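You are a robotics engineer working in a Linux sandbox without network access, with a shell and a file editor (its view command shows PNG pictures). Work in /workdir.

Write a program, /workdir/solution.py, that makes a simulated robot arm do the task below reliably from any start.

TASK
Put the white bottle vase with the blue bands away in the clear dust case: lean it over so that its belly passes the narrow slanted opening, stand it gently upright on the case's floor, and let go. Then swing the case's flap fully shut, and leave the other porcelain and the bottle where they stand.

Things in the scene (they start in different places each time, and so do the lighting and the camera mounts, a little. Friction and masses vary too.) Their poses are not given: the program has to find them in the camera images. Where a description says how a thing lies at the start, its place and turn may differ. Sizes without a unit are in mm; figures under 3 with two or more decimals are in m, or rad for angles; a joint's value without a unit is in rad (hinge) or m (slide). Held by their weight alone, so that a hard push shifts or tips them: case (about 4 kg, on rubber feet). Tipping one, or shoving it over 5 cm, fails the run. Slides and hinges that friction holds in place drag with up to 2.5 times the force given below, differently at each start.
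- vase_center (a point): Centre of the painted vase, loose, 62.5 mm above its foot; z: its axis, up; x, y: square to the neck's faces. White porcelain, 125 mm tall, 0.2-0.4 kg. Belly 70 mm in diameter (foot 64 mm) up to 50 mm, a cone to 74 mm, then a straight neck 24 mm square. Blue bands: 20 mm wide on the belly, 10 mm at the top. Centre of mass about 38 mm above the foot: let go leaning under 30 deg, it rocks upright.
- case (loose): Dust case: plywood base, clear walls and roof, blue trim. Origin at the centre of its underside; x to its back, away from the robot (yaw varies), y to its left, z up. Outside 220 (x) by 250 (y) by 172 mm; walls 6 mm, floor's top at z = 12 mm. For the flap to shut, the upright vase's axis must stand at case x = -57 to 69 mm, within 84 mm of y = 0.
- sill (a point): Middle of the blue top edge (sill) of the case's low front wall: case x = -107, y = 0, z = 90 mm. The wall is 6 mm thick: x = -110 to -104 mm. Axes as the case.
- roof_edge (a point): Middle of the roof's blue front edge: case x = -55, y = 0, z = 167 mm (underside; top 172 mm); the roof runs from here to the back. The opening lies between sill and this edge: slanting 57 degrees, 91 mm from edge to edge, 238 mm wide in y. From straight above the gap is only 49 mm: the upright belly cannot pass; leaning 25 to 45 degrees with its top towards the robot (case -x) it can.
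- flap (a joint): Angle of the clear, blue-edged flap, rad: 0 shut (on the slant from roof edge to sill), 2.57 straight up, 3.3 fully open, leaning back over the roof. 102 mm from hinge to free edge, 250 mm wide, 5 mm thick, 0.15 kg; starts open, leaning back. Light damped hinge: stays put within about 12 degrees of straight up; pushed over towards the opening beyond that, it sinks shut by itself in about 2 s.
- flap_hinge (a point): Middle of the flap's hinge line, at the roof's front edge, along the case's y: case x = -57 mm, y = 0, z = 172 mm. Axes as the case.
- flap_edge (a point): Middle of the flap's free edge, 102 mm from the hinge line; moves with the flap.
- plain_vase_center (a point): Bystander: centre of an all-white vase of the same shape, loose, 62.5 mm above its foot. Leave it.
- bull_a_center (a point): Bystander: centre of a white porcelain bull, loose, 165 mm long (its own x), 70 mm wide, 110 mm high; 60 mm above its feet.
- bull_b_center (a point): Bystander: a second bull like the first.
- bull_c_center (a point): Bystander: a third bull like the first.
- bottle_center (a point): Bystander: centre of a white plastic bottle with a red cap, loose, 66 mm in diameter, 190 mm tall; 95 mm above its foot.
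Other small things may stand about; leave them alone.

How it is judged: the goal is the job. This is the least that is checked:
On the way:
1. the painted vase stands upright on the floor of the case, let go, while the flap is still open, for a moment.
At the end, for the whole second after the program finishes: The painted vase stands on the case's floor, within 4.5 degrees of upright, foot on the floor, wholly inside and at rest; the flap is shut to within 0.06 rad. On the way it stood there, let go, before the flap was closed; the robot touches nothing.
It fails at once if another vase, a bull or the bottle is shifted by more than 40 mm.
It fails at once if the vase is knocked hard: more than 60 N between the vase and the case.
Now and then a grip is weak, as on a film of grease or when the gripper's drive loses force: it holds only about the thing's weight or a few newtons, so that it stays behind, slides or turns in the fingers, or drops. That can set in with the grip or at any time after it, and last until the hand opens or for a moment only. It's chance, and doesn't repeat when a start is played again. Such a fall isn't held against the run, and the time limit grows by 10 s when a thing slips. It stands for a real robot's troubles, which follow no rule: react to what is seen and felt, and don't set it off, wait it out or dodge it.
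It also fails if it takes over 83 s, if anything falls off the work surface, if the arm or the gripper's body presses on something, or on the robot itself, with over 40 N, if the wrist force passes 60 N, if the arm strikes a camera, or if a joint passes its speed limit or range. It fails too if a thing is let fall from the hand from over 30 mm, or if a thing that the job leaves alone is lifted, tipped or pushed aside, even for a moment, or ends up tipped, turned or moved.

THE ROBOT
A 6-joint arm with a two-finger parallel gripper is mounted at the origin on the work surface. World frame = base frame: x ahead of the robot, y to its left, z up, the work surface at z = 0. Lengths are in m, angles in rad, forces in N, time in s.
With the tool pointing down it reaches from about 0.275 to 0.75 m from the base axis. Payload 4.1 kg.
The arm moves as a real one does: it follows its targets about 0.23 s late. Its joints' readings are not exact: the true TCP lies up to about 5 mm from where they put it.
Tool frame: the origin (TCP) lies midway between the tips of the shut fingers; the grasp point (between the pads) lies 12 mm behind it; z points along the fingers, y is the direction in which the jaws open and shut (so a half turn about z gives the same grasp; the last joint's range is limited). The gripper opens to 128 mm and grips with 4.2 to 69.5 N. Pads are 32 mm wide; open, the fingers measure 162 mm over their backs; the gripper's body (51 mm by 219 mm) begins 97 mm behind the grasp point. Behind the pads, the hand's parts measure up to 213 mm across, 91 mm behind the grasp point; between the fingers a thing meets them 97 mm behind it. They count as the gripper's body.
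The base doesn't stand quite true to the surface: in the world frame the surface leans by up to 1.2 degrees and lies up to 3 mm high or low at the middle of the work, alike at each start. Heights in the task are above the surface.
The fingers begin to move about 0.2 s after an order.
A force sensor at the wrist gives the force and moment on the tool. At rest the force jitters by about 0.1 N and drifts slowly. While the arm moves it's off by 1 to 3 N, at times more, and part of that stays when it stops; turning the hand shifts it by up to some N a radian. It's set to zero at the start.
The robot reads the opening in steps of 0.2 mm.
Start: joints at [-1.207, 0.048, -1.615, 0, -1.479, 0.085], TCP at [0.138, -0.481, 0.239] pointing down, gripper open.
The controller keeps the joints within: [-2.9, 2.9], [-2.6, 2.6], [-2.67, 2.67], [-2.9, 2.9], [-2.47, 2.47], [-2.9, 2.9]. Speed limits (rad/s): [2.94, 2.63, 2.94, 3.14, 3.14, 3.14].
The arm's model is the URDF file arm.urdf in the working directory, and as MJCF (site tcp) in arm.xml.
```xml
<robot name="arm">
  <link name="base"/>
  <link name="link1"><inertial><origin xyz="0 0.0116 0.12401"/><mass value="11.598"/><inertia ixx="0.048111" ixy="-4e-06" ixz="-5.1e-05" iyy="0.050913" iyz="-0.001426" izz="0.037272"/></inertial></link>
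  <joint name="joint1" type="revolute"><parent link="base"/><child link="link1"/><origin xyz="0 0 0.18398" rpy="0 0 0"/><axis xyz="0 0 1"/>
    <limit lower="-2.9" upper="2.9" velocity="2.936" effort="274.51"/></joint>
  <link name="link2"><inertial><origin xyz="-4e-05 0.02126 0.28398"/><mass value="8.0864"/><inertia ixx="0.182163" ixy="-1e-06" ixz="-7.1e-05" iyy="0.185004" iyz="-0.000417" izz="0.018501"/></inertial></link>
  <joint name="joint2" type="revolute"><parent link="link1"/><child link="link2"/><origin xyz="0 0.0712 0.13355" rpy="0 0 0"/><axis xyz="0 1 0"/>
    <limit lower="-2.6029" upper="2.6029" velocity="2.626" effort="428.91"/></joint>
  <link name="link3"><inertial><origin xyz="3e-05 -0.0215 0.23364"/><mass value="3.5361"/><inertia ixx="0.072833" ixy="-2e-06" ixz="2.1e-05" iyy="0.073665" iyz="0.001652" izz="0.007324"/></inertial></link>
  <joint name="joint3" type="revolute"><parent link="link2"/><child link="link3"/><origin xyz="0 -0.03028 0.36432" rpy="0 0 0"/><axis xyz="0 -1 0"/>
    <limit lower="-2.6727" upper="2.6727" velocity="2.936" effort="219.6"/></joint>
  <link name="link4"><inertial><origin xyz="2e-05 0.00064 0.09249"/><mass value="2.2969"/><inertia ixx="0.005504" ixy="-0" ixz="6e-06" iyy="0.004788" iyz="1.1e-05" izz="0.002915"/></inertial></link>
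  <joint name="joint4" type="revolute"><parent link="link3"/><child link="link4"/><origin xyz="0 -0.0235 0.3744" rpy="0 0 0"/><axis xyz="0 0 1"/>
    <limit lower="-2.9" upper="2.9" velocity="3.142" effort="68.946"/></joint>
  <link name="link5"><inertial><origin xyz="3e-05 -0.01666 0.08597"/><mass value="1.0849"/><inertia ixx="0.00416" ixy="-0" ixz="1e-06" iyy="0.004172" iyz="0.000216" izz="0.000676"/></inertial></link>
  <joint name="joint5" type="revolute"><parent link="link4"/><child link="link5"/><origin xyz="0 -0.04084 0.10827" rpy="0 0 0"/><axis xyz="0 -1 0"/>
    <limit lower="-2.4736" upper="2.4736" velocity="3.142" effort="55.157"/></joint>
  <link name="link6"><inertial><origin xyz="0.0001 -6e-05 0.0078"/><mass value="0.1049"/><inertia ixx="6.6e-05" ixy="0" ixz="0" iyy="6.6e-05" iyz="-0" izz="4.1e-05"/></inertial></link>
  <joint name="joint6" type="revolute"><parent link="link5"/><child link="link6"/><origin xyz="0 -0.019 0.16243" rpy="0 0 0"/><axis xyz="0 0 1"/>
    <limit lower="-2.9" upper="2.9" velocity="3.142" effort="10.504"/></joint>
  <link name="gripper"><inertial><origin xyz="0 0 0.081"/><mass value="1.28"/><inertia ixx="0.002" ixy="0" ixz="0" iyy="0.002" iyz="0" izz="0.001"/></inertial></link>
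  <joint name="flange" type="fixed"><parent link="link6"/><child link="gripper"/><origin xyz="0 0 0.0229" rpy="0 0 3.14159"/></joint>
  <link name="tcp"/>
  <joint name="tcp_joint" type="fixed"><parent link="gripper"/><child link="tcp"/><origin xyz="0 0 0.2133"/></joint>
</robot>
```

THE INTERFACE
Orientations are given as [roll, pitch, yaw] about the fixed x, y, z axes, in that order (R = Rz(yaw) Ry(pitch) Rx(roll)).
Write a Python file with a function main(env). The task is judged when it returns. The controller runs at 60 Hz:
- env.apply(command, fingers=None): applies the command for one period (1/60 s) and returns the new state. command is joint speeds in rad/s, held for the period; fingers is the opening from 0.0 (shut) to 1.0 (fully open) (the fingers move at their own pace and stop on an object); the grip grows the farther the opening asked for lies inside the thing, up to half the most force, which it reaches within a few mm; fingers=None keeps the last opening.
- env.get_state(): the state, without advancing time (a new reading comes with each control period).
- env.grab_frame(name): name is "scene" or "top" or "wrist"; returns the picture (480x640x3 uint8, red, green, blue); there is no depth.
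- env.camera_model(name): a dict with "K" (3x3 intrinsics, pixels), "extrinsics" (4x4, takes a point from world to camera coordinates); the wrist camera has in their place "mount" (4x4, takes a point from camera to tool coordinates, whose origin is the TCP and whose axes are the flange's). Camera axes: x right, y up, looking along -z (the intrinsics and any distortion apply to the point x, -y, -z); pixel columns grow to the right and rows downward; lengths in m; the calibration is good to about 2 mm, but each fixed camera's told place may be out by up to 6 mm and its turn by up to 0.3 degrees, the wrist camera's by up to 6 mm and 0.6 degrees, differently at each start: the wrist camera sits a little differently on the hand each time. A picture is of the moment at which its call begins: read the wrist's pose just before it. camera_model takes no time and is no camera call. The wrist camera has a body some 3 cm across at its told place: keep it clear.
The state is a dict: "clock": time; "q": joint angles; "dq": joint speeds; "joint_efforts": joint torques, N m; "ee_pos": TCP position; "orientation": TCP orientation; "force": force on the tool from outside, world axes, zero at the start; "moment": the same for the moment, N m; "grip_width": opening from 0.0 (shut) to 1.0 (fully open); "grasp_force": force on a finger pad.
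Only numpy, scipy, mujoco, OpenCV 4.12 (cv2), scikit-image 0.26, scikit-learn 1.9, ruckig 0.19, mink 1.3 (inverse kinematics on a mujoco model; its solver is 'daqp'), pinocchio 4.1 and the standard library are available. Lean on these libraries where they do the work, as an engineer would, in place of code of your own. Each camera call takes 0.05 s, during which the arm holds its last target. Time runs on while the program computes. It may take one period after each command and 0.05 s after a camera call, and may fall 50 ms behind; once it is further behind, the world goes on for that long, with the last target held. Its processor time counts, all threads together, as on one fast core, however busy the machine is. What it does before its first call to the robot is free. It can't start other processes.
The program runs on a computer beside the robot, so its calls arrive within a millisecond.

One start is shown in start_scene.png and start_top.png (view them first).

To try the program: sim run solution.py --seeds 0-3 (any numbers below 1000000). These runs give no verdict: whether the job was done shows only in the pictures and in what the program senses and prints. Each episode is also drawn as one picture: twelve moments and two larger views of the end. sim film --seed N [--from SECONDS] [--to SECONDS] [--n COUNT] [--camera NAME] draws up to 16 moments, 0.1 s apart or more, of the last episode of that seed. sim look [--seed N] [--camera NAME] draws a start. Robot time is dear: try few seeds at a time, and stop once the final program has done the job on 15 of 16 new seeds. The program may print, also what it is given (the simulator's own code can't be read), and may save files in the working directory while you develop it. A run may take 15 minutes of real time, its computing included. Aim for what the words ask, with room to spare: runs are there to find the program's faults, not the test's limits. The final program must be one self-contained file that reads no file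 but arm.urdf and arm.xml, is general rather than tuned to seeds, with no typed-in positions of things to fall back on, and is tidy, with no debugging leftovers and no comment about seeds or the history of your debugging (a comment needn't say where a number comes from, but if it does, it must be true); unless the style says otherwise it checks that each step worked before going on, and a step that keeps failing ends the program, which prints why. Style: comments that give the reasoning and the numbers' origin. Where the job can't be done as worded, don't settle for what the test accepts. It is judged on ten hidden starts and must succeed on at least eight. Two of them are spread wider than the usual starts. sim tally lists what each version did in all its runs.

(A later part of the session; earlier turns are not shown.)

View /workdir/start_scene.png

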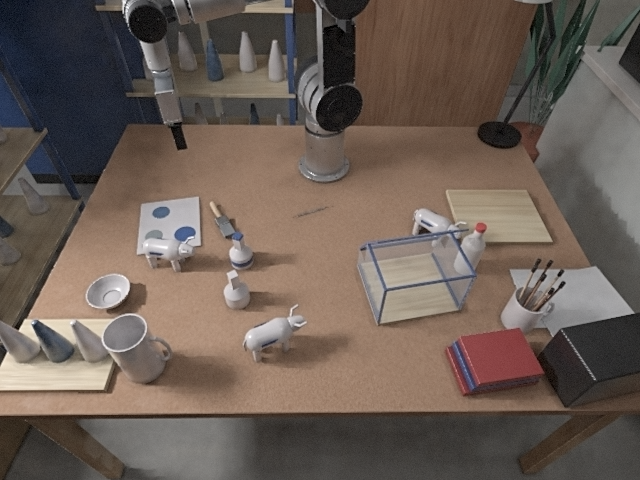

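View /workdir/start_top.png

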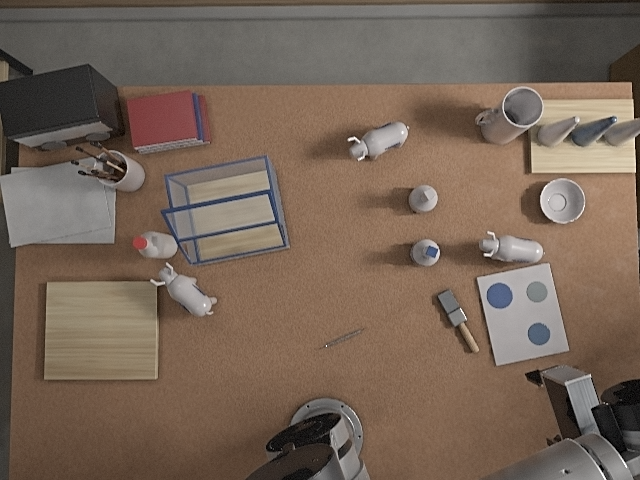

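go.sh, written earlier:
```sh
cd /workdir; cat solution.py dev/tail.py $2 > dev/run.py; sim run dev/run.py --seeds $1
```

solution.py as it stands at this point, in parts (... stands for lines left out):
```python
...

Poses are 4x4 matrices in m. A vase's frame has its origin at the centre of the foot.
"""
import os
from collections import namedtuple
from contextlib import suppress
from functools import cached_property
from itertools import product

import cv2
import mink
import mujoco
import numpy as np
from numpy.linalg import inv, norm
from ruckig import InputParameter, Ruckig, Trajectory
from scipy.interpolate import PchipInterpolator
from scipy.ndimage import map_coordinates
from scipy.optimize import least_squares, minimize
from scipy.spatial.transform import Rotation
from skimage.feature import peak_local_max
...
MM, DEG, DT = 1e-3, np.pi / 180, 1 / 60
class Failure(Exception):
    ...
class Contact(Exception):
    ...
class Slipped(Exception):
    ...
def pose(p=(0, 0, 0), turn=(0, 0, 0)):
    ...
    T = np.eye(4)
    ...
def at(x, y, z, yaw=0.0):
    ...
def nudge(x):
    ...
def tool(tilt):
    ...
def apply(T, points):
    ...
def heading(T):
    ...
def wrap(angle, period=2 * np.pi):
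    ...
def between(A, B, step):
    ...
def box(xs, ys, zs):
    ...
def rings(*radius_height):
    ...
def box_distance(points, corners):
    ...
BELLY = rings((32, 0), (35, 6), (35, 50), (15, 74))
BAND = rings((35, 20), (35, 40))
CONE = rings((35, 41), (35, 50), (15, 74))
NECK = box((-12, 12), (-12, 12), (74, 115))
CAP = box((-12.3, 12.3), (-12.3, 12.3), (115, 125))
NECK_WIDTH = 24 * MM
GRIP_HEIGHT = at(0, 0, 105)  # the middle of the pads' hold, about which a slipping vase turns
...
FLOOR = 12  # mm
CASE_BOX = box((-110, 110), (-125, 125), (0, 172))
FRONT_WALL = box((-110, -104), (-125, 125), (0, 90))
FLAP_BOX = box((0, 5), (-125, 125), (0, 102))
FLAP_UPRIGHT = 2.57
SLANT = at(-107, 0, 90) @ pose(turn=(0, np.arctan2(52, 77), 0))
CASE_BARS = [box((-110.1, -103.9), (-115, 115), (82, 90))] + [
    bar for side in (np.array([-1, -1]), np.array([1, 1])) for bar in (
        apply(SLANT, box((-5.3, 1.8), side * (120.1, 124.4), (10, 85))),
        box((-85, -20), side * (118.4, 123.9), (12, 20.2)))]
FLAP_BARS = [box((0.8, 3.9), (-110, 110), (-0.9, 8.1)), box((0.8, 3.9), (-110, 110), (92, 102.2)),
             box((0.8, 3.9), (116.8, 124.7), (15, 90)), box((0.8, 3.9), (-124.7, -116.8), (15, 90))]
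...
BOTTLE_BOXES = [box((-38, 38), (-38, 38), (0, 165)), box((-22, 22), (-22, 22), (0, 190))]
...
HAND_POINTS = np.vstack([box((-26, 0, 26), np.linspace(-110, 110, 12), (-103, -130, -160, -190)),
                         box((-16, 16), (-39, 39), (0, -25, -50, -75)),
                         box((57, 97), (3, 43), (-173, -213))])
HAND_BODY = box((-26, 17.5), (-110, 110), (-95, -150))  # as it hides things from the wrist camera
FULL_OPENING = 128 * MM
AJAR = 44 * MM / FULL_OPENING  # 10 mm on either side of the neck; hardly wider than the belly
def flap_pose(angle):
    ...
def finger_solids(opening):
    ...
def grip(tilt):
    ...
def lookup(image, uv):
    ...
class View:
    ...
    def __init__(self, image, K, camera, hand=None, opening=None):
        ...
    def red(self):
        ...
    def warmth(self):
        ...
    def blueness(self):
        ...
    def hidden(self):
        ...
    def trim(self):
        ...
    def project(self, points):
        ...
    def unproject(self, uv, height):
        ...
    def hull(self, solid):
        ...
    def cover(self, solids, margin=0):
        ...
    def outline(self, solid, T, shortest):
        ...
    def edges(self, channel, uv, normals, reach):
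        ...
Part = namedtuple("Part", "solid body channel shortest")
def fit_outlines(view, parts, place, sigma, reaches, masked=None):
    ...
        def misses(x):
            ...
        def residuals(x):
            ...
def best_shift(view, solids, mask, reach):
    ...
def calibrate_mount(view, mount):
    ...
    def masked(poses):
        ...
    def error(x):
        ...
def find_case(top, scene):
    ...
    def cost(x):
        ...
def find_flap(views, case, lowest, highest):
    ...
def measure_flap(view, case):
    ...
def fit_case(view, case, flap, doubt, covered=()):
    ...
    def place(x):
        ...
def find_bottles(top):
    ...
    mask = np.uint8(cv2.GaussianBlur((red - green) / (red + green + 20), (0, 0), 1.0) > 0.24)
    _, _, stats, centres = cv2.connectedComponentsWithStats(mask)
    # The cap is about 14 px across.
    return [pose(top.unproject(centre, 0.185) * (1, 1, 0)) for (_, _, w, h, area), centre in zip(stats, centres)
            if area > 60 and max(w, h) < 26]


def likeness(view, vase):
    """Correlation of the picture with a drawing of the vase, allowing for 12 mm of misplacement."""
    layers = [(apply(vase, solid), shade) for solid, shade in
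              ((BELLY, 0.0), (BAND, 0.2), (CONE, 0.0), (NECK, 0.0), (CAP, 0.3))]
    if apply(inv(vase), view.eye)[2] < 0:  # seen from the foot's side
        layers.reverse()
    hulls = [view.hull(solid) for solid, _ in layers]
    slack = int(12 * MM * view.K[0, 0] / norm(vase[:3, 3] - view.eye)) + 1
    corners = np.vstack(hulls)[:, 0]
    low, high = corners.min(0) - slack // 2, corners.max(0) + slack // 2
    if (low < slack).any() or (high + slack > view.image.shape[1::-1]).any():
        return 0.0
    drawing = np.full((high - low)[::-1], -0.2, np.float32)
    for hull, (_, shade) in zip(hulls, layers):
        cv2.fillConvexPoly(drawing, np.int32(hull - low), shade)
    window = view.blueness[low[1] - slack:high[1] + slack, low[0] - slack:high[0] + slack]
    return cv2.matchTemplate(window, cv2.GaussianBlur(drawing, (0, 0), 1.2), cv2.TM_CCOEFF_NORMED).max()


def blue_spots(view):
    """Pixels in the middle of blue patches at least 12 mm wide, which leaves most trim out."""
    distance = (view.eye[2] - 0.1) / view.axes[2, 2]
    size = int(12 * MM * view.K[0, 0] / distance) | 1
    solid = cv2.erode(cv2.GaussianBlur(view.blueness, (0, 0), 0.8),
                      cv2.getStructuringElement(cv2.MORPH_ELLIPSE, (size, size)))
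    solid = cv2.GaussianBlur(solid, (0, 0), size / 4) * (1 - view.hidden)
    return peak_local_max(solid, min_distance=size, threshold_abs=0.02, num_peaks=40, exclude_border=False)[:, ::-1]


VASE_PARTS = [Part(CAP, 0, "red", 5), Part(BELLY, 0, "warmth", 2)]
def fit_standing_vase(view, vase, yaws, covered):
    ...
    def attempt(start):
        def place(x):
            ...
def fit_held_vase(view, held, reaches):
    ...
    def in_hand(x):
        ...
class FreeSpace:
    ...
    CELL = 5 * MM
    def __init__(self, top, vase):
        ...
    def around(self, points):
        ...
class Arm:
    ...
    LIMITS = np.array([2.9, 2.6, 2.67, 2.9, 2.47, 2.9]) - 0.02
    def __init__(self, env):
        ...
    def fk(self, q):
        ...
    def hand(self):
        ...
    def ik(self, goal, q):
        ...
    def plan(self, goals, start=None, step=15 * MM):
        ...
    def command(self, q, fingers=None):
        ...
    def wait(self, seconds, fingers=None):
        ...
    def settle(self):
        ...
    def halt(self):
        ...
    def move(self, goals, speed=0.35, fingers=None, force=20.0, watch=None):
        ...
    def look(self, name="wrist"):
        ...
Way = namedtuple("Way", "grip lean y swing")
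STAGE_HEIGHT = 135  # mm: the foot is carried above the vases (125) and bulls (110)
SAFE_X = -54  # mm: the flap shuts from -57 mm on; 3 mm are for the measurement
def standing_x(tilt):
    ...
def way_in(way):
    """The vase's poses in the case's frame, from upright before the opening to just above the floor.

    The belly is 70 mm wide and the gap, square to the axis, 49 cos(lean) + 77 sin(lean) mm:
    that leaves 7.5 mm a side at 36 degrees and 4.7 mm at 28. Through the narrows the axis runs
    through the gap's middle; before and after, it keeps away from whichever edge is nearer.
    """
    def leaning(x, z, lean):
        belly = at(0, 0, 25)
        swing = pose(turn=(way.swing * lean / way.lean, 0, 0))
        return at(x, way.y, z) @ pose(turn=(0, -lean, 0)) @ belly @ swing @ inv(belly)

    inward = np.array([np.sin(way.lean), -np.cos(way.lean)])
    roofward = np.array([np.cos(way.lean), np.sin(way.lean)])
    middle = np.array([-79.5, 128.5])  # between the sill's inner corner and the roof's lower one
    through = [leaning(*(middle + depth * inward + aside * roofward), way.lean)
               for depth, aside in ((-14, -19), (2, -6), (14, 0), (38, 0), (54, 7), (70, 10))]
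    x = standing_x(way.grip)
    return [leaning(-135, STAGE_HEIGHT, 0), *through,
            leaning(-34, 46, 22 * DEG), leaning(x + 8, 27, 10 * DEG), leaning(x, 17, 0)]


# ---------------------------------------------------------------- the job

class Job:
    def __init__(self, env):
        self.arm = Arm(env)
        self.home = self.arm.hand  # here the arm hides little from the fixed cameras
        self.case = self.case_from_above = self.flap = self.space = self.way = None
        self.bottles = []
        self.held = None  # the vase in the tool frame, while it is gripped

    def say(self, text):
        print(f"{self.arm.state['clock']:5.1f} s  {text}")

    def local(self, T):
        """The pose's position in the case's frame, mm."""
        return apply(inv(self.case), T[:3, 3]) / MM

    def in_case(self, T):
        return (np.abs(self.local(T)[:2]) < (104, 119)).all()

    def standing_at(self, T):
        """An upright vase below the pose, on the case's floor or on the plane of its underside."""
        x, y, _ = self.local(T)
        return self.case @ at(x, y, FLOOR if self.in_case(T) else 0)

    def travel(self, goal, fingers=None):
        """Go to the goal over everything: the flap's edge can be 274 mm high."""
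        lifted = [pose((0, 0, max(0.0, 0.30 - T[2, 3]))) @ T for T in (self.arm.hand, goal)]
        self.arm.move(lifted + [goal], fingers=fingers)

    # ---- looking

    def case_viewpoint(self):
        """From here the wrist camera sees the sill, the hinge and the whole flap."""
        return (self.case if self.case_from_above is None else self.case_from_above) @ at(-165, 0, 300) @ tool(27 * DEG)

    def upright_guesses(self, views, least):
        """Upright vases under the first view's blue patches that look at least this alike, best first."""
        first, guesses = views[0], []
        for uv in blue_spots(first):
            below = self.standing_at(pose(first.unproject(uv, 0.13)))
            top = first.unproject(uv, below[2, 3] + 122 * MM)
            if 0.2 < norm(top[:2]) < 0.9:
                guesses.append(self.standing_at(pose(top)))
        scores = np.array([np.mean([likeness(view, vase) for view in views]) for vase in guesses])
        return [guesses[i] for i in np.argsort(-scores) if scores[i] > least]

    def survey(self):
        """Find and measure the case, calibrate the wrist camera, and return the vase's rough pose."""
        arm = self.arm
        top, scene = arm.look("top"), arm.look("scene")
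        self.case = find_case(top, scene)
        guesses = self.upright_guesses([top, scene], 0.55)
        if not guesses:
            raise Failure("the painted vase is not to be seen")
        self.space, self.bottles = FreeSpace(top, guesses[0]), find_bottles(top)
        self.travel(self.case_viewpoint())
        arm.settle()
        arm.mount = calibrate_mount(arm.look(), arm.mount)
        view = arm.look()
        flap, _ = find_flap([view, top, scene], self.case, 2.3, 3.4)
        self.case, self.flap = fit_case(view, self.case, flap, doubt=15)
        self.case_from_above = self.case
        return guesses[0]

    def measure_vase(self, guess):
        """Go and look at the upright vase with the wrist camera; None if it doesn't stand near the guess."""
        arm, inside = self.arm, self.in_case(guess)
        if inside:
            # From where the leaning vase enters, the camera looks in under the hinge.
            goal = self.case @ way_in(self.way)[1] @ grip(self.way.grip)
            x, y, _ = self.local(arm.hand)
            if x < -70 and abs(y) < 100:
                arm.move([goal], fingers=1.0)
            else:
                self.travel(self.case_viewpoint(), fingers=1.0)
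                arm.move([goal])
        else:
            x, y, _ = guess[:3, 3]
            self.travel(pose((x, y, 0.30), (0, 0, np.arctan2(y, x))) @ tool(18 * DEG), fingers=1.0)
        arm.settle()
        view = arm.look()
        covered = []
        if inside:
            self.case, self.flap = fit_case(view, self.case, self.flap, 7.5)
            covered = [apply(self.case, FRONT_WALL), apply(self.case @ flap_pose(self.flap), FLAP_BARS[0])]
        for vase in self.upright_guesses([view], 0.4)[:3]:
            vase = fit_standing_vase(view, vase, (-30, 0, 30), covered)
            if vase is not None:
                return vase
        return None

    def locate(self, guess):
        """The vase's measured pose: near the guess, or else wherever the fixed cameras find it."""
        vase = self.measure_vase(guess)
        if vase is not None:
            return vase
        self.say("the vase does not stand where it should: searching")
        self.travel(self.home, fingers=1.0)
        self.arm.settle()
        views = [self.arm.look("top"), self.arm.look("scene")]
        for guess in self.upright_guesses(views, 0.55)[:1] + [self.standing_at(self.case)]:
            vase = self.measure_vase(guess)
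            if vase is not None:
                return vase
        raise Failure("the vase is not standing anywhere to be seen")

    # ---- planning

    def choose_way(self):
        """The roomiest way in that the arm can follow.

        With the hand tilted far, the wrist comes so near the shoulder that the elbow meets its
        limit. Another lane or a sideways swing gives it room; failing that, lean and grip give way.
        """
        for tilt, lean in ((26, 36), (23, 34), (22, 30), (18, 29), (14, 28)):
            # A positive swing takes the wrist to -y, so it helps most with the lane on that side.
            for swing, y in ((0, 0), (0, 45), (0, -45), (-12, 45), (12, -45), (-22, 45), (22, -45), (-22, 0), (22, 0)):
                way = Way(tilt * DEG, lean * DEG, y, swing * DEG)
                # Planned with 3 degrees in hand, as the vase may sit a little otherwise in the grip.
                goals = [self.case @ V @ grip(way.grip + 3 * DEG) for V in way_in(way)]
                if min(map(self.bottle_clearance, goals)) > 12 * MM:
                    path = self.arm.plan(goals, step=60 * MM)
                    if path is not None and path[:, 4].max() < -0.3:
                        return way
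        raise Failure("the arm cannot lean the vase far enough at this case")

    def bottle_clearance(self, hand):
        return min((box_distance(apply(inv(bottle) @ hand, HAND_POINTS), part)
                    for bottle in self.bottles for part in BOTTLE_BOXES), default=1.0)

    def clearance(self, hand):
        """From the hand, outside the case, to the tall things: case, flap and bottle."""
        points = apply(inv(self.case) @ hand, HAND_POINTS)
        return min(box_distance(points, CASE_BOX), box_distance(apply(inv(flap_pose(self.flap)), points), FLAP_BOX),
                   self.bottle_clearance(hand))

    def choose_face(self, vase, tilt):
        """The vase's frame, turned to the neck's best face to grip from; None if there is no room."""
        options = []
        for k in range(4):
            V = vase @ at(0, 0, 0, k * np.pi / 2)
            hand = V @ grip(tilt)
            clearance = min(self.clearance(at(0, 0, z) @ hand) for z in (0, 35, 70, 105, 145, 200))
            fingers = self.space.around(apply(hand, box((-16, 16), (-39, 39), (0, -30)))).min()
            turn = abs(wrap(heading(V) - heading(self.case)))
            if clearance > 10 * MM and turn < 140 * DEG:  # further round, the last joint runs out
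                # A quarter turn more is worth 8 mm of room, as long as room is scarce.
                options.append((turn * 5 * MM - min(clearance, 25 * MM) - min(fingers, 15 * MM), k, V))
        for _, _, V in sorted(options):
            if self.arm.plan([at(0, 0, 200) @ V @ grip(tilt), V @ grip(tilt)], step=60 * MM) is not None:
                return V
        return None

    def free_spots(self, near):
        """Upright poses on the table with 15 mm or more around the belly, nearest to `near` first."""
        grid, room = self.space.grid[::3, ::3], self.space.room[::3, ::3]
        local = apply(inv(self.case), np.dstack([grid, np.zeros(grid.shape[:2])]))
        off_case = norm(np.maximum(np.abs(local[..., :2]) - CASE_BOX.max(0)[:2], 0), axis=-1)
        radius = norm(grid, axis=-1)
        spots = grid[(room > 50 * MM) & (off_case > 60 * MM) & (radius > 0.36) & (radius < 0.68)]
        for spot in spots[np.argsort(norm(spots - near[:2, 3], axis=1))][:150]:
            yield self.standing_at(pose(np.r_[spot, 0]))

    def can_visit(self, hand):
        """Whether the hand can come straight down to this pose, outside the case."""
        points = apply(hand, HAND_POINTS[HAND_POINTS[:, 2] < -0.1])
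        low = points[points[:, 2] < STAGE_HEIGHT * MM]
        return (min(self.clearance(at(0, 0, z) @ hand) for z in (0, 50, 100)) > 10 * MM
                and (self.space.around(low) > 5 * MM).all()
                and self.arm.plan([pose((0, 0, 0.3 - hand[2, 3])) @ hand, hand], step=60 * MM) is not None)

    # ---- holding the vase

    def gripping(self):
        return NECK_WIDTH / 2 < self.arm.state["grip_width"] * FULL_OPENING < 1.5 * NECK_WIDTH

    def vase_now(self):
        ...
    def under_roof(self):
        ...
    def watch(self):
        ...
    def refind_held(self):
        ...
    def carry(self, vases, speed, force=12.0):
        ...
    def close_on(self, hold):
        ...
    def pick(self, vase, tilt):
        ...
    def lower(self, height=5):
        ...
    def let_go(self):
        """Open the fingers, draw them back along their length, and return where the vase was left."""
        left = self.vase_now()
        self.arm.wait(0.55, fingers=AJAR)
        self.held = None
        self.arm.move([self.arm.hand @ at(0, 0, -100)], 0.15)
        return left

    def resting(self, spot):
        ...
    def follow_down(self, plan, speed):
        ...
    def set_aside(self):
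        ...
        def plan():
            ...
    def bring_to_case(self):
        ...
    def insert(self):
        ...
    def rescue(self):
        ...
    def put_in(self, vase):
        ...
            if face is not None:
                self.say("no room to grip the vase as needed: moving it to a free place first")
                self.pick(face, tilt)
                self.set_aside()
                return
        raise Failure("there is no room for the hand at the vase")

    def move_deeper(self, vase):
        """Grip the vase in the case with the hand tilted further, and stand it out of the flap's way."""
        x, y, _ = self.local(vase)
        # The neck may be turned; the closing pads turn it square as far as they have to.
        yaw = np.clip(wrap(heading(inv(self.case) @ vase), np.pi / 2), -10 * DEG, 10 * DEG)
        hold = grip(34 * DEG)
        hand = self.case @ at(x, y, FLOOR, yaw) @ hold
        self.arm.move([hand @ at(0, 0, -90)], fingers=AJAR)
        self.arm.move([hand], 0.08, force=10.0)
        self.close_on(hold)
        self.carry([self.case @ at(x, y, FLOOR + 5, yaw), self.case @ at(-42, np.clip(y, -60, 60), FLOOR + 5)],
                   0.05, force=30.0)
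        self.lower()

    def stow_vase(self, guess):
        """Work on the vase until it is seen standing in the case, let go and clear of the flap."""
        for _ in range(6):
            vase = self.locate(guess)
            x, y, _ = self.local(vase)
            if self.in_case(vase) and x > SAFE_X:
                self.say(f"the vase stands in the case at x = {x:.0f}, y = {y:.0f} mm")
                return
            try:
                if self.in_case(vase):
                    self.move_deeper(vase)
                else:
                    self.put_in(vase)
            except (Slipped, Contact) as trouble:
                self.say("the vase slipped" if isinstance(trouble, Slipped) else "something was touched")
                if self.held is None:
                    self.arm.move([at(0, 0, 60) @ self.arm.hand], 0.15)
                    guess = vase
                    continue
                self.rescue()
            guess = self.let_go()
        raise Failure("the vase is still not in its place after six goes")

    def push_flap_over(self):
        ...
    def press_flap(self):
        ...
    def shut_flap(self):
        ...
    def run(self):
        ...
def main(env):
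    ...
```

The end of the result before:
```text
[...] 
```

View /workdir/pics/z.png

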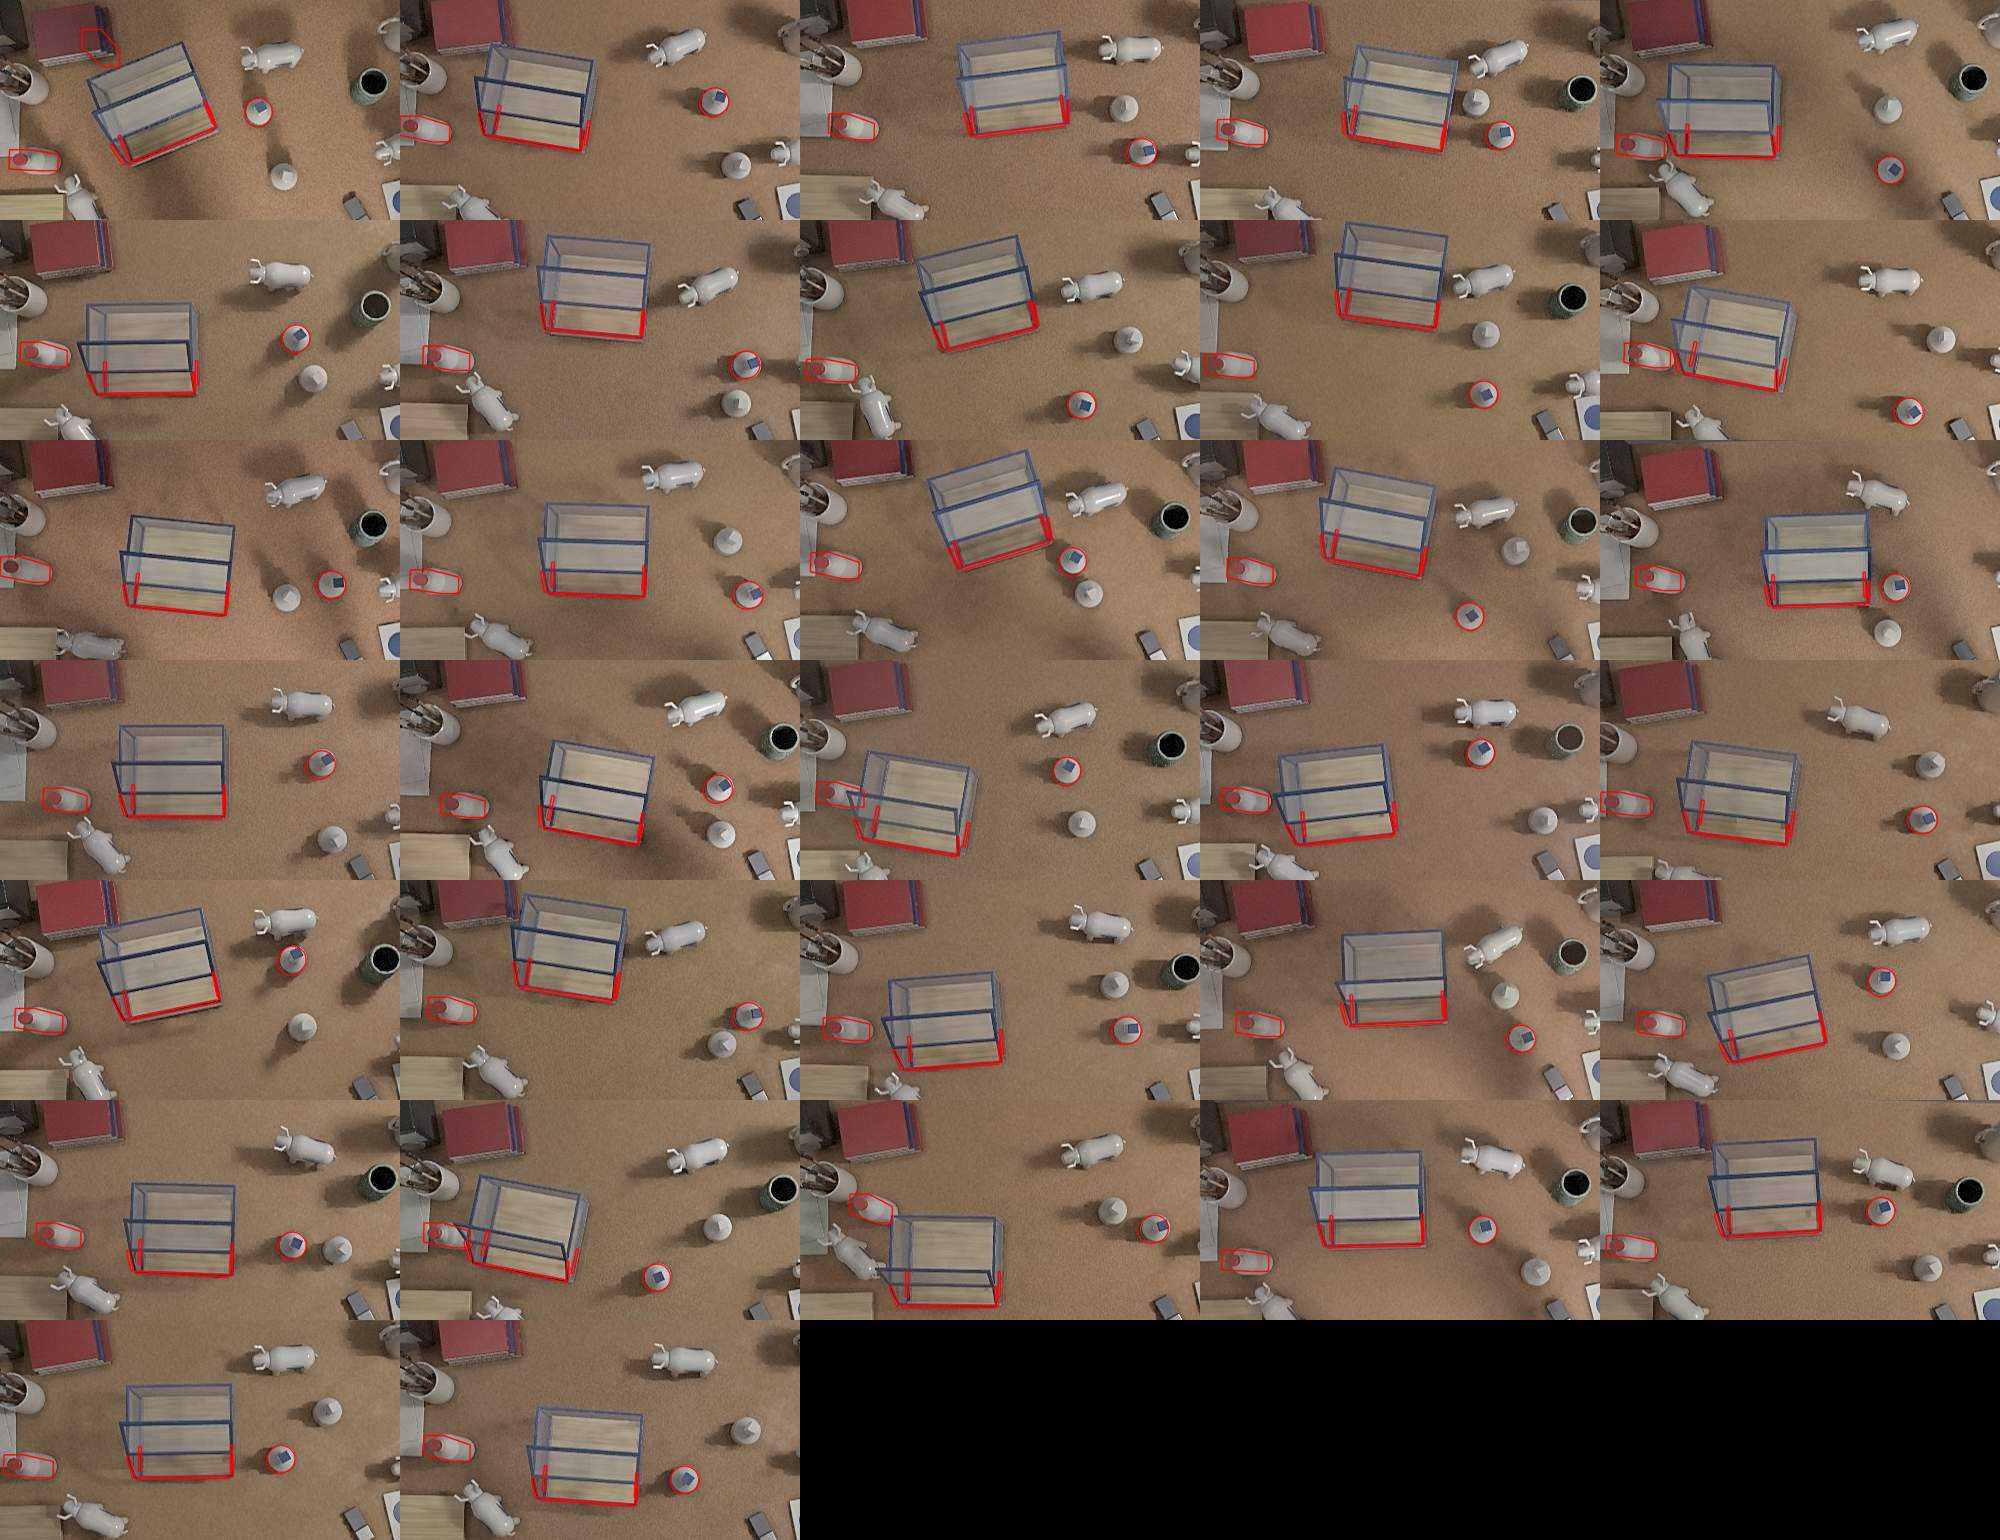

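```bash
cd /workdir; cat > dev/ed.py <<'E'
s=open('/workdir/solution.py').read()
def rep(a,b):
    global s
    assert s.count(a)==1,(s.count(a),a);s=s.replace(a,b)
def cut(a,b,new):
    global s
    i=s.index(a);j=s.index(b,i);s=s[:i]+new+s[j:]
def save(): open('/workdir/solution.py','w').write(s)
E
python - <<'E'
exec(open('dev/ed.py').read())
cut("def likeness(view","def blue_spots",'''def match(view, vase, slack=12):
    """Correlate the picture with a drawing of the vase, shifted level by up to `slack` mm.

    Returns the best correlation and the pose there.
    """
    layers = [(apply(vase, solid), shade) for solid, shade in
              ((BELLY, 0.0), (BAND, 0.2), (CONE, 0.0), (NECK, 0.0), (CAP, 0.3))]
    if apply(inv(vase), view.eye)[2] < 0:  # seen from the foot's side
        layers.reverse()
    hulls = [view.hull(solid) for solid, _ in layers]
    centre = apply(vase, (0, 0, 60 * MM))
    px = MM * view.K[0, 0] / norm(centre - view.eye)
    corners = np.vstack(hulls)[:, 0]
    low, high = corners.min(0) - int(6 * px + 1), corners.max(0) + int(6 * px + 1)
    first = np.maximum(low - int(slack * px + 1), 0)
    last = np.minimum(high + int(slack * px + 1), view.image.shape[1::-1])
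    if (last - first < high - low).any():
        return 0.0, vase
    drawing = np.full((high - low)[::-1], -0.2, np.float32)
    for hull, (_, shade) in zip(hulls, layers):
        cv2.fillConvexPoly(drawing, np.int32(hull - low), shade)
    window = view.blueness[first[1]:last[1], first[0]:last[0]]
    scores = cv2.matchTemplate(window, cv2.GaussianBlur(drawing, (0, 0), 1.2), cv2.TM_CCOEFF_NORMED)
    _, best, _, place = cv2.minMaxLoc(scores)
    return best, pose(view.unproject(view.project(centre) + first + place - low, centre[2]) - centre) @ vase


def match_lying(view, vase, turns, slack):
    """The best match among the lying vase's poses turned about the vertical by `turns` degrees."""
    middle = pose(apply(vase, (0, 0, 60 * MM)))
    return max((match(view, middle @ at(0, 0, 0, turn * DEG) @ inv(middle) @ vase, slack) for turn in turns),
               key=lambda found: found[0])


def upright(vase):
    return vase[2, 2] > 0.9


''')
rep("[np.mean([likeness(view, vase) for view in views]) for vase in guesses]","[np.mean([match(view, vase)[0] for view in views]) for vase in guesses]")
rep('''        """Go and look at the upright vase with the wrist camera; None if it doesn't stand near the guess."""''','''        """Go and look at the vase with the wrist camera; None if it isn't near the guess, or not as guessed."""''')
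rep('''        covered = []
        if inside:''','''        if not upright(guess):
            likeness, vase = match_lying(view, guess, np.arange(-15, 16, 2), 25)
            return vase if likeness > 0.6 else None
        covered = []
        if inside:''')
cut("        views = [self.arm.look(\"top\"), self.arm.look(\"scene\")]\n","    # ---- planning",'''        top, scene = self.arm.look("top"), self.arm.look("scene")
        # The vase correlates by about 0.9; bulls and other blue things reach 0.66.
        guesses = self.upright_guesses([top, scene], 0.7)[:1]
        on_its_side = self.case @ at(-200, 0, 35) @ pose(turn=(0, np.pi / 2, 0))  # x down, on its belly
        likeness, lying = match_lying(top, on_its_side, np.arange(0, 360, 12), 500)
        if likeness > 0.7 and not self.in_case(lying):
            guesses.append(lying)
        for guess in guesses + [self.standing_at(self.case)]:  # in the case, the trim can hide it from above
            vase = self.measure_vase(guess)
            if vase is not None:
                return vase
        raise Failure("the vase is not to be found, or lies where it cannot be picked up")

''')
rep('''    def move_deeper(self''','''    def stand_up(self, vase):
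        """Take a fallen vase by the neck, turn it foot down and leave it on a free place."""
        arm = self.arm
        # A steep hand is easy now but tilted far once the vase is upright, and the other way round.
        holds = [at(8, 0, 100) @ tool(tilt * DEG) @ at(0, 0, 0, half_turn)
                 for tilt in (60, 70, 80, 90) for half_turn in (0, np.pi)]
        for hold in (hold for hold in holds if self.can_visit(vase @ hold)):
            lifted = at(0, 0, 170) @ vase @ hold
            start = arm.plan([pose((0, 0, 0.3 - lifted[2, 3])) @ lifted, lifted], step=60 * MM)[-1]
            for spot, turn in product(islice(self.free_spots(vase), 0, 120, 15), (0, 40, -40, 80, -80)):
                yaw = heading(inv(self.case) @ vase @ pose(turn=(0, -np.pi / 2, 0))) + turn * DEG
                # Let go on its foot's edge, leaning 18 degrees, it rocks upright.
                down = spot @ at(0, 0, 15, yaw) @ pose(turn=(0, 18 * DEG, 0)) @ hold
                goals = [at(0, 0, STAGE_HEIGHT) @ down, down]
                if self.has_room(down) and arm.plan(goals, start, 60 * MM) is not None:
                    self.travel(at(0, 0, 70) @ vase @ hold, fingers=0.45)
                    arm.move([vase @ hold], 0.1, force=10.0)
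                    self.close_on(hold)
                    arm.move([lifted] + goals, 0.2, force=30.0)
                    self.lower()
                    return
        raise Failure("the vase lies where the hand cannot stand it up")

    def move_deeper(self''')
cut("    def can_visit","    # ---- holding",'''    def has_room(self, hand):
        """Whether the hand is clear of everything at this pose outside the case, and straight above it."""
        points = apply(hand, HAND_POINTS[HAND_POINTS[:, 2] < -0.1])
        return (min(self.clearance(at(0, 0, z) @ hand) for z in (0, 50, 100, 150)) > 8 * MM
                and (self.space.around(points[points[:, 2] < STAGE_HEIGHT * MM]) > 0).all())

    def can_visit(self, hand):
        return self.has_room(hand) and self.arm.plan([pose((0, 0, 0.3 - hand[2, 3])) @ hand, hand], step=60 * MM) is not None

''')
rep("from itertools import product","from itertools import islice, product")
rep('''                if self.in_case(vase):
                    self.move_deeper(vase)''','''                if not upright(vase):
                    self.say("the vase has fallen over")
                    self.stand_up(vase)
                elif self.in_case(vase):
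                    self.move_deeper(vase)''')
rep('''        left = self.vase_now()
''','''        left = self.standing_at(self.vase_now())
''')
rep("        self.arm.wait(0.55, fingers=AJAR)\n","        self.arm.wait(0.55, fingers=AJAR if self.vase_now()[2, 2] > 0.98 else 0.6)  # a leaning one needs room to rock\n")
save()
E
cat > dev/mock.py <<'E'
import sys,time,io,contextlib,traceback,collections;sys.path.insert(0,'.')
from solution import *
import solution as S
np.set_printoptions(suppress=True,precision=2,linewidth=170)
class Env:
    def __init__(s): s.q=np.array([-1.207,0.048,-1.615,0,-1.479,0.085]);s.t=0;s.vmax=0;s.Q=[]
    def get_state(s): return dict(q=s.q.copy(),dq=np.zeros(6),force=np.zeros(3),clock=s.t,grip_width=.19)
    def camera_model(s,n): return dict(mount=np.eye(4))
    def apply(s,c,f=None): s.q=s.q+c*DT;s.t+=DT;s.vmax=max(s.vmax,abs(c).max());s.Q.append(s.q);return s.get_state()
class Space(FreeSpace):
    def __init__(s):
        s.grid=np.stack(np.meshgrid(np.arange(0.1,0.9,s.CELL),np.arange(-0.6,0.6,s.CELL),indexing="ij"),-1);s.room=np.full(s.grid.shape[:2],.1)
class V:
    def __init__(s,h): s.hand=h
S.fit_held_vase=lambda v,h,r:h
S.fit_case=lambda v,c,f,*a,**k:(c,f)
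S.fit_standing_vase=lambda v,vase,*a:vase
S.measure_flap=lambda *a:0.
class J(Job):
    def upright_guesses(s,*a): return [s.true]
    def let_go(s):
        T=s.vase_now();r=Job.let_go(s);s.true=s.standing_at(T)@at(0,0,0,heading(inv(s.case)@T));return r
    def close_on(s,h): Job.close_on(s,h)
res=collections.Counter();mode=sys.argv[3] if len(sys.argv)>3 else ''
for seed in range(int(sys.argv[1]),int(sys.argv[2])):
    r=np.random.default_rng(seed);e=Env();j=J(e);j.arm.look=lambda n='wrist':V(j.arm.hand)
    j.case=j.case_from_above=C=at(r.uniform(530,730),r.uniform(0,310),0,r.uniform(-20,27)*DEG);j.flap=r.choice([3.3,r.uniform(2.7,3.3)]);j.space=Space()
    while 1:
        v=at(r.uniform(370,680),r.uniform(-340,-20),0,r.uniform(0,7))
        if mode=='lie': v=C@at(r.uniform(-330,-150),r.uniform(-200,100),35,r.uniform(0,7))@pose(turn=(0,np.pi/2,0))
        if min(box_distance(apply(inv(C)@v,[[0,0,z]]),CASE_BOX) for z in(0,.05,.11))>.05 and norm(v[:2,3])>.3: break
    while 1:
        b=at(r.uniform(480,640),r.uniform(420,540),0)
        if box_distance(apply(inv(C),b[None,:3,3]),CASE_BOX)>.045: break
    j.bottles=[b];j.true=v;S.match_lying=lambda *a:(1,v)
    mc=[1,1];cmd=j.arm.command
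    def c2(q,f=None):
        cmd(q,f)
        if len(e.Q)%4==0:
            H=j.arm.fk(q);P=apply(inv(C)@H,HAND_POINTS[HAND_POINTS[:,2]<-.1])
            mc[0]=min(mc[0],box_distance(P,box((-57,110),(-125,125),(0,172))),box_distance(P,FRONT_WALL),box_distance(apply(inv(flap_pose(j.flap)),P),FLAP_BOX) if j.flap>1 else 1);mc[1]=min(mc[1],j.bottle_clearance(H))
    j.arm.command=c2;out=io.StringIO();why='ok'
    try:
        with contextlib.redirect_stdout(out):
            j.travel(j.case_viewpoint());j.way=j.choose_way();j.stow_vase(v);j.shut_flap()
    except Failure as f:
        why=str(f)+' '+'>'.join(t.name for t in traceback.extract_tb(f.__traceback__)[1:])
    w=j.way and tuple(np.round(np.array(j.way[:2])/DEG).astype(int).tolist());res[why]+=1;res[w]+=1;res['aside']+='no room' in out.getvalue()
    if why!='ok' or min(mc)<.006 or e.vmax>2 or e.t>55: print(seed,why,C[:2,3],round(heading(C)/DEG),'vase',j.local(v),w,round(e.t),round(e.vmax,2),np.array(mc)*1e3)
print(res)
E
export OPENBLAS_NUM_THREADS=1; for i in 0 1 2; do python dev/mock.py ${i}00 ${i}99 > data/m$i.txt 2>&1 & done; python dev/mock.py 0 60 lie > data/m3.txt 2>&1; wait; cat data/m?.txt
```

```text
Counter({'ok': 99, (26, 36): 97, (23, 34): 1, (18, 29): 1, 'aside': 0})
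Counter({'ok': 99, (26, 36): 96, (23, 34): 3, 'aside': 0})
Counter({'ok': 99, (26, 36): 97, (23, 34): 1, (22, 30): 1, 'aside': 0})
3 a move is out of the arm's reach stow_vase>locate>measure_vase>travel>move [0.55 0.07] 18 vase [-197.78 -165.9    35.  ] (26, 36) 13 1.96 [ 39.52 417.1 ]
4 the vase lies where the hand cannot stand it up stow_vase>stand_up [0.72 0.16] 26 vase [-203.12   82.84   35.  ] (26, 36) 4 1.31 [252.32 291.48]
6 the vase lies where the hand cannot stand it up stow_vase>stand_up [0.64 0.11] -3 vase [-217.06 -163.32   35.  ] (26, 36) 4 1.26 [252.49 345.82]
13 a move is out of the arm's reach stow_vase>locate>measure_vase>travel>move [0.7  0.27] 18 vase [-166.13   95.44   35.  ] (26, 36) 14 1.9 [46.31 16.08]
14 the vase lies where the hand cannot stand it up stow_vase>stand_up [0.7  0.11] 13 vase [-245.91  -28.26   35.  ] (26, 36) 3 1.02 [252.34 363.81]
15 the vase lies where the hand cannot stand it up stow_vase>stand_up [0.67 0.25] -4 vase [-247.74   92.78   35.  ] (26, 36) 4 1.5 [244.94 200.93]
17 the vase lies where the hand cannot stand it up stow_vase>stand_up [0.7  0.05] 6 vase [-197.45 -195.41   35.  ] (26, 36) 4 1.01 [232.46 346.47]
24 the vase lies where the hand cannot stand it up stow_vase>stand_up [0.6  0.13] 7 vase [-196.35   46.11   35.  ] (23, 34) 3 1.31 [246.   354.36]
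29 the vase lies where the hand cannot stand it up stow_vase>stand_up [0.54 0.16] 4 vase [-216.34 -144.05   35.  ] (26, 36) 4 1.51 [209.1  275.22]
31 a move is out of the arm's reach stow_vase>locate>measure_vase>travel>move [0.71 0.02] 12 vase [-253.61 -168.88   35.  ] (26, 36) 15 1.96 [ 83.38 340.92]
32 ok [0.56 0.18] -2 vase [-180.58  -62.09   35.  ] (26, 36) 40 1.87 [  5.35 126.16]
34 the vase lies where the hand cannot stand it up stow_vase>stand_up [0.53 0.27] -9 vase [-328.54   56.65   35.  ] (26, 36) 4 1.51 [246.7  198.08]
38 the vase lies where the hand cannot stand it up stow_vase>stand_up [0.63 0.08] 14 vase [-251.13  -54.62   35.  ] (26, 36) 3 1.11 [252.37 409.67]
41 the vase lies where the hand cannot stand it up stow_vase>stand_up [0.72 0.24] -14 vase [-269.01  -13.46   35.  ] (26, 36) 4 1.5 [251.29 161.93]
50 the vase lies where the hand cannot stand it up stow_vase>stand_up [0.69 0.26] 6 vase [-257.58 -120.21   35.  ] (26, 36) 4 1.24 [250.69 189.16]
58 a move is out of the arm's reach stow_vase>locate>measure_vase>travel>move [0.59 0.27] -9 vase [-235.22   77.51   35.  ] (26, 36) 16 1.95 [14.18 67.72]
Counter({(26, 36): 59, 'ok': 45, 'the vase lies where the hand cannot stand it up stow_vase>stand_up': 11, "a move is out of the arm's reach stow_vase>locate>measure_vase>travel>move": 4, (23, 34): 1, 'aside': 0})
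```

```bash
cd /workdir; python - <<'E'
exec(open('dev/ed.py').read())
cut("    def travel(self","    # ---- looking",'''    def way_over(self, goal):
        """Poses that lead to the goal over everything: the flap's edge can be 274 mm high."""
        A, B = (pose((0, 0, max(0.0, 0.30 - T[2, 3]))) @ T for T in (self.arm.hand, goal))
        twists = [wrap(heading(T) - np.arctan2(T[1, 3], T[0, 3])) for T in (A, B)]
        if abs(twists[0] - twists[1]) < 140 * DEG:
            return [A, B, goal]
        # The shorter way round might lead through the last joint's limit.
        middle = (A + B)[:3, 3] / 2
        return [A, pose(middle, (0, 0, np.arctan2(middle[1], middle[0]) + np.mean(twists))) @ tool(0), B, goal]

    def travel(self, goal, fingers=None):
        self.arm.move(self.way_over(goal), fingers=fingers)

    def reach(self, goal):
        """The joint angles after travelling to the goal; None if the arm can't."""
        path = self.arm.plan(self.way_over(goal), step=60 * MM)
        return None if path is None else path[-1]

''')
rep("if self.arm.plan([at(0, 0, 200) @ V @ grip(tilt), V @ grip(tilt)], step=60 * MM) is not None:","if self.reach(V @ grip(tilt)) is not None:")
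rep("return self.has_room(hand) and self.arm.plan([pose((0, 0, 0.3 - hand[2, 3])) @ hand, hand], step=60 * MM) is not None","return self.has_room(hand) and self.reach(hand) is not None")
rep("start = arm.plan([pose((0, 0, 0.3 - lifted[2, 3])) @ lifted, lifted], step=60 * MM)[-1]","start = self.reach(lifted)")
rep("for tilt in (60, 70, 80, 90) for","for tilt in (60, 50, 70, 80, 90) for")
rep("islice(self.free_spots(vase), 0, 120, 15), (0, 40, -40, 80, -80))","islice(self.free_spots(vase), 0, 400, 40), (0, 45, -45, 90, -90, 130, -130))")
rep("near[:2, 3], axis=1))][:150]:","near[:2, 3], axis=1))][:400]:")
rep("if self.has_room(down) and arm.plan","if start is not None and self.has_room(down) and arm.plan")
save()
E
export OPENBLAS_NUM_THREADS=1; python dev/mock.py 0 80 > data/m0.txt 2>&1 & time python dev/mock.py 0 60 lie > data/m3.txt 2>&1; wait; cat data/m[03].txt
cat > dev/inj.py <<'E'

# ---- dev fault injection: open the fingers a little at a chosen phase
_PLAN=eval(open('/workdir/dev/inj.txt').read())
_J=[None];_init=Job.__init__
def _i(s,env): _init(s,env);_J[0]=s
Job.__init__=_i
_ap=_Rec.apply
def _apply(s,c,f=None):
    j=_J[0]
    if s.loose is None and j is not None and j.held is not None and _PLAN['when'](*j.local(j.vase_now()),np.degrees(np.arccos(min(1,j.vase_now()[2,2])))):
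        s.loose=int(_PLAN['dur']*60);print('INJECT',j.local(j.vase_now()).round(),round(j.arm.state['clock'],1))
    if s.loose:
        s.loose-=1;f=_PLAN['w']/128 if s.loose else (0.0 if j.held is not None else f)
    return _ap(s,c,f)
_Rec.apply=_apply
E
echo "dict(when=lambda x,y,z,l:z>130 and x<-185 and y>-150,dur=.5,w=28)" > dev/inj.txt; bash dev/go.sh 2 dev/inj.py
echo "dict(when=lambda x,y,z,l:l>28,dur=.5,w=28)" > dev/inj.txt; bash dev/go.sh 3 dev/inj.py
echo "dict(when=lambda x,y,z,l:l>28 and z<121,dur=.5,w=28)" > dev/inj.txt; bash dev/go.sh 4 dev/inj.py
```

```text
Counter({'ok': 80, (26, 36): 78, (23, 34): 1, (18, 29): 1, 'aside': 0})
3 a move is out of the arm's reach stow_vase>locate>measure_vase>travel>move [0.55 0.07] 18 vase [-197.78 -165.9    35.  ] (26, 36) 13 1.97 [ 48.18 417.1 ]
4 the vase lies where the hand cannot stand it up stow_vase>stand_up [0.72 0.16] 26 vase [-203.12   82.84   35.  ] (26, 36) 4 1.31 [252.32 291.48]
6 the vase lies where the hand cannot stand it up stow_vase>stand_up [0.64 0.11] -3 vase [-217.06 -163.32   35.  ] (26, 36) 4 1.26 [252.49 345.82]
14 the vase lies where the hand cannot stand it up stow_vase>stand_up [0.7  0.11] 13 vase [-245.91  -28.26   35.  ] (26, 36) 3 1.02 [252.34 363.81]
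15 the vase lies where the hand cannot stand it up stow_vase>stand_up [0.67 0.25] -4 vase [-247.74   92.78   35.  ] (26, 36) 4 1.5 [244.94 200.93]
24 the vase lies where the hand cannot stand it up stow_vase>stand_up [0.6  0.13] 7 vase [-196.35   46.11   35.  ] (23, 34) 3 1.31 [246.   354.36]
29 the vase lies where the hand cannot stand it up stow_vase>stand_up [0.54 0.16] 4 vase [-216.34 -144.05   35.  ] (26, 36) 4 1.51 [209.1  275.22]
31 a move is out of the arm's reach stow_vase>locate>measure_vase>travel>move [0.71 0.02] 12 vase [-253.61 -168.88   35.  ] (26, 36) 15 1.96 [ 83.38 340.92]
34 the vase lies where the hand cannot stand it up stow_vase>stand_up [0.53 0.27] -9 vase [-328.54   56.65   35.  ] (26, 36) 4 1.51 [246.7  198.08]
38 the vase lies where the hand cannot stand it up stow_vase>stand_up [0.63 0.08] 14 vase [-251.13  -54.62   35.  ] (26, 36) 3 1.11 [252.37 409.67]
41 the vase lies where the hand cannot stand it up stow_vase>stand_up [0.72 0.24] -14 vase [-269.01  -13.46   35.  ] (26, 36) 4 1.5 [251.29 161.93]
50 the vase lies where the hand cannot stand it up stow_vase>stand_up [0.69 0.26] 6 vase [-257.58 -120.21   35.  ] (26, 36) 4 1.24 [250.69 189.16]
54 ok [0.57 0.16] -16 vase [-163.25   79.48   35.  ] (26, 36) 40 1.9 [5.82 8.17]
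58 a move is out of the arm's reach stow_vase>locate>measure_vase>travel>move [0.59 0.27] -9 vase [-235.22   77.51   35.  ] (26, 36) 16 1.94 [14.18 67.72]
Counter({(26, 36): 59, 'ok': 47, 'the vase lies where the hand cannot stand it up stow_vase>stand_up': 10, "a move is out of the arm's reach stow_vase>locate>measure_vase>travel>move": 3, (23, 34): 1, 'aside': 0})
seed 2: ran (26.87 s, 0.46 s of it while the program computed)
  peaks (forces smoothed over 0.04 s; joint_speed as a share of its limit): {'wrist_N': 6.65, 'joint_speed': 0.5}
  printed:
      3.5 s  the vase will lean 36 degrees, gripped at 26
    INJECT [-190. -146.  145.] 14.3
     14.7 s  the vase slipped
     18.8 s  the vase does not stand where it should: searching
     25.5 s  the vase has fallen over
    Stopped: the vase lies where the hand cannot stand it up
    rec 8
seed 2 drawn, picture: /workdir/pics/film_19_2.png
1 run
seed 3: ran (48.25 s, 0.57 s of it while the program computed)
  peaks (forces smoothed over 0.04 s; joint_speed as a share of its limit): {'wrist_N': 8.76, 'joint_speed': 0.58}
  printed:
      3.0 s  the vase will lean 36 degrees, gripped at 26
    INJECT [-111.  -41.  126.] 14.1
     14.4 s  something was touched
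     39.2 s  the vase stands in the case at x = -49, y = -49 mm
     46.3 s  the flap is shut (-0.01 rad)
    rec 9
seed 3 drawn, picture: /workdir/pics/film_20_3.png
1 run
seed 4: ran (31.24 s, 0.39 s of it while the program computed)
  peaks (forces smoothed over 0.04 s; joint_speed as a share of its limit): {'wrist_N': 8.15, 'joint_speed': 0.56}
  printed:
      3.1 s  the vase will lean 36 degrees, gripped at 26
    INJECT [-76.  40. 121.] 16.9
     17.4 s  the vase slipped
     23.0 s  the vase stands in the case at x = -2, y = 28 mm
     29.4 s  the flap is shut (-0.01 rad)
    rec 10
seed 4 drawn, picture: /workdir/pics/film_21_4.png
1 run

real	0m30.044s
user	0m29.906s
sys	0m0.068s
```

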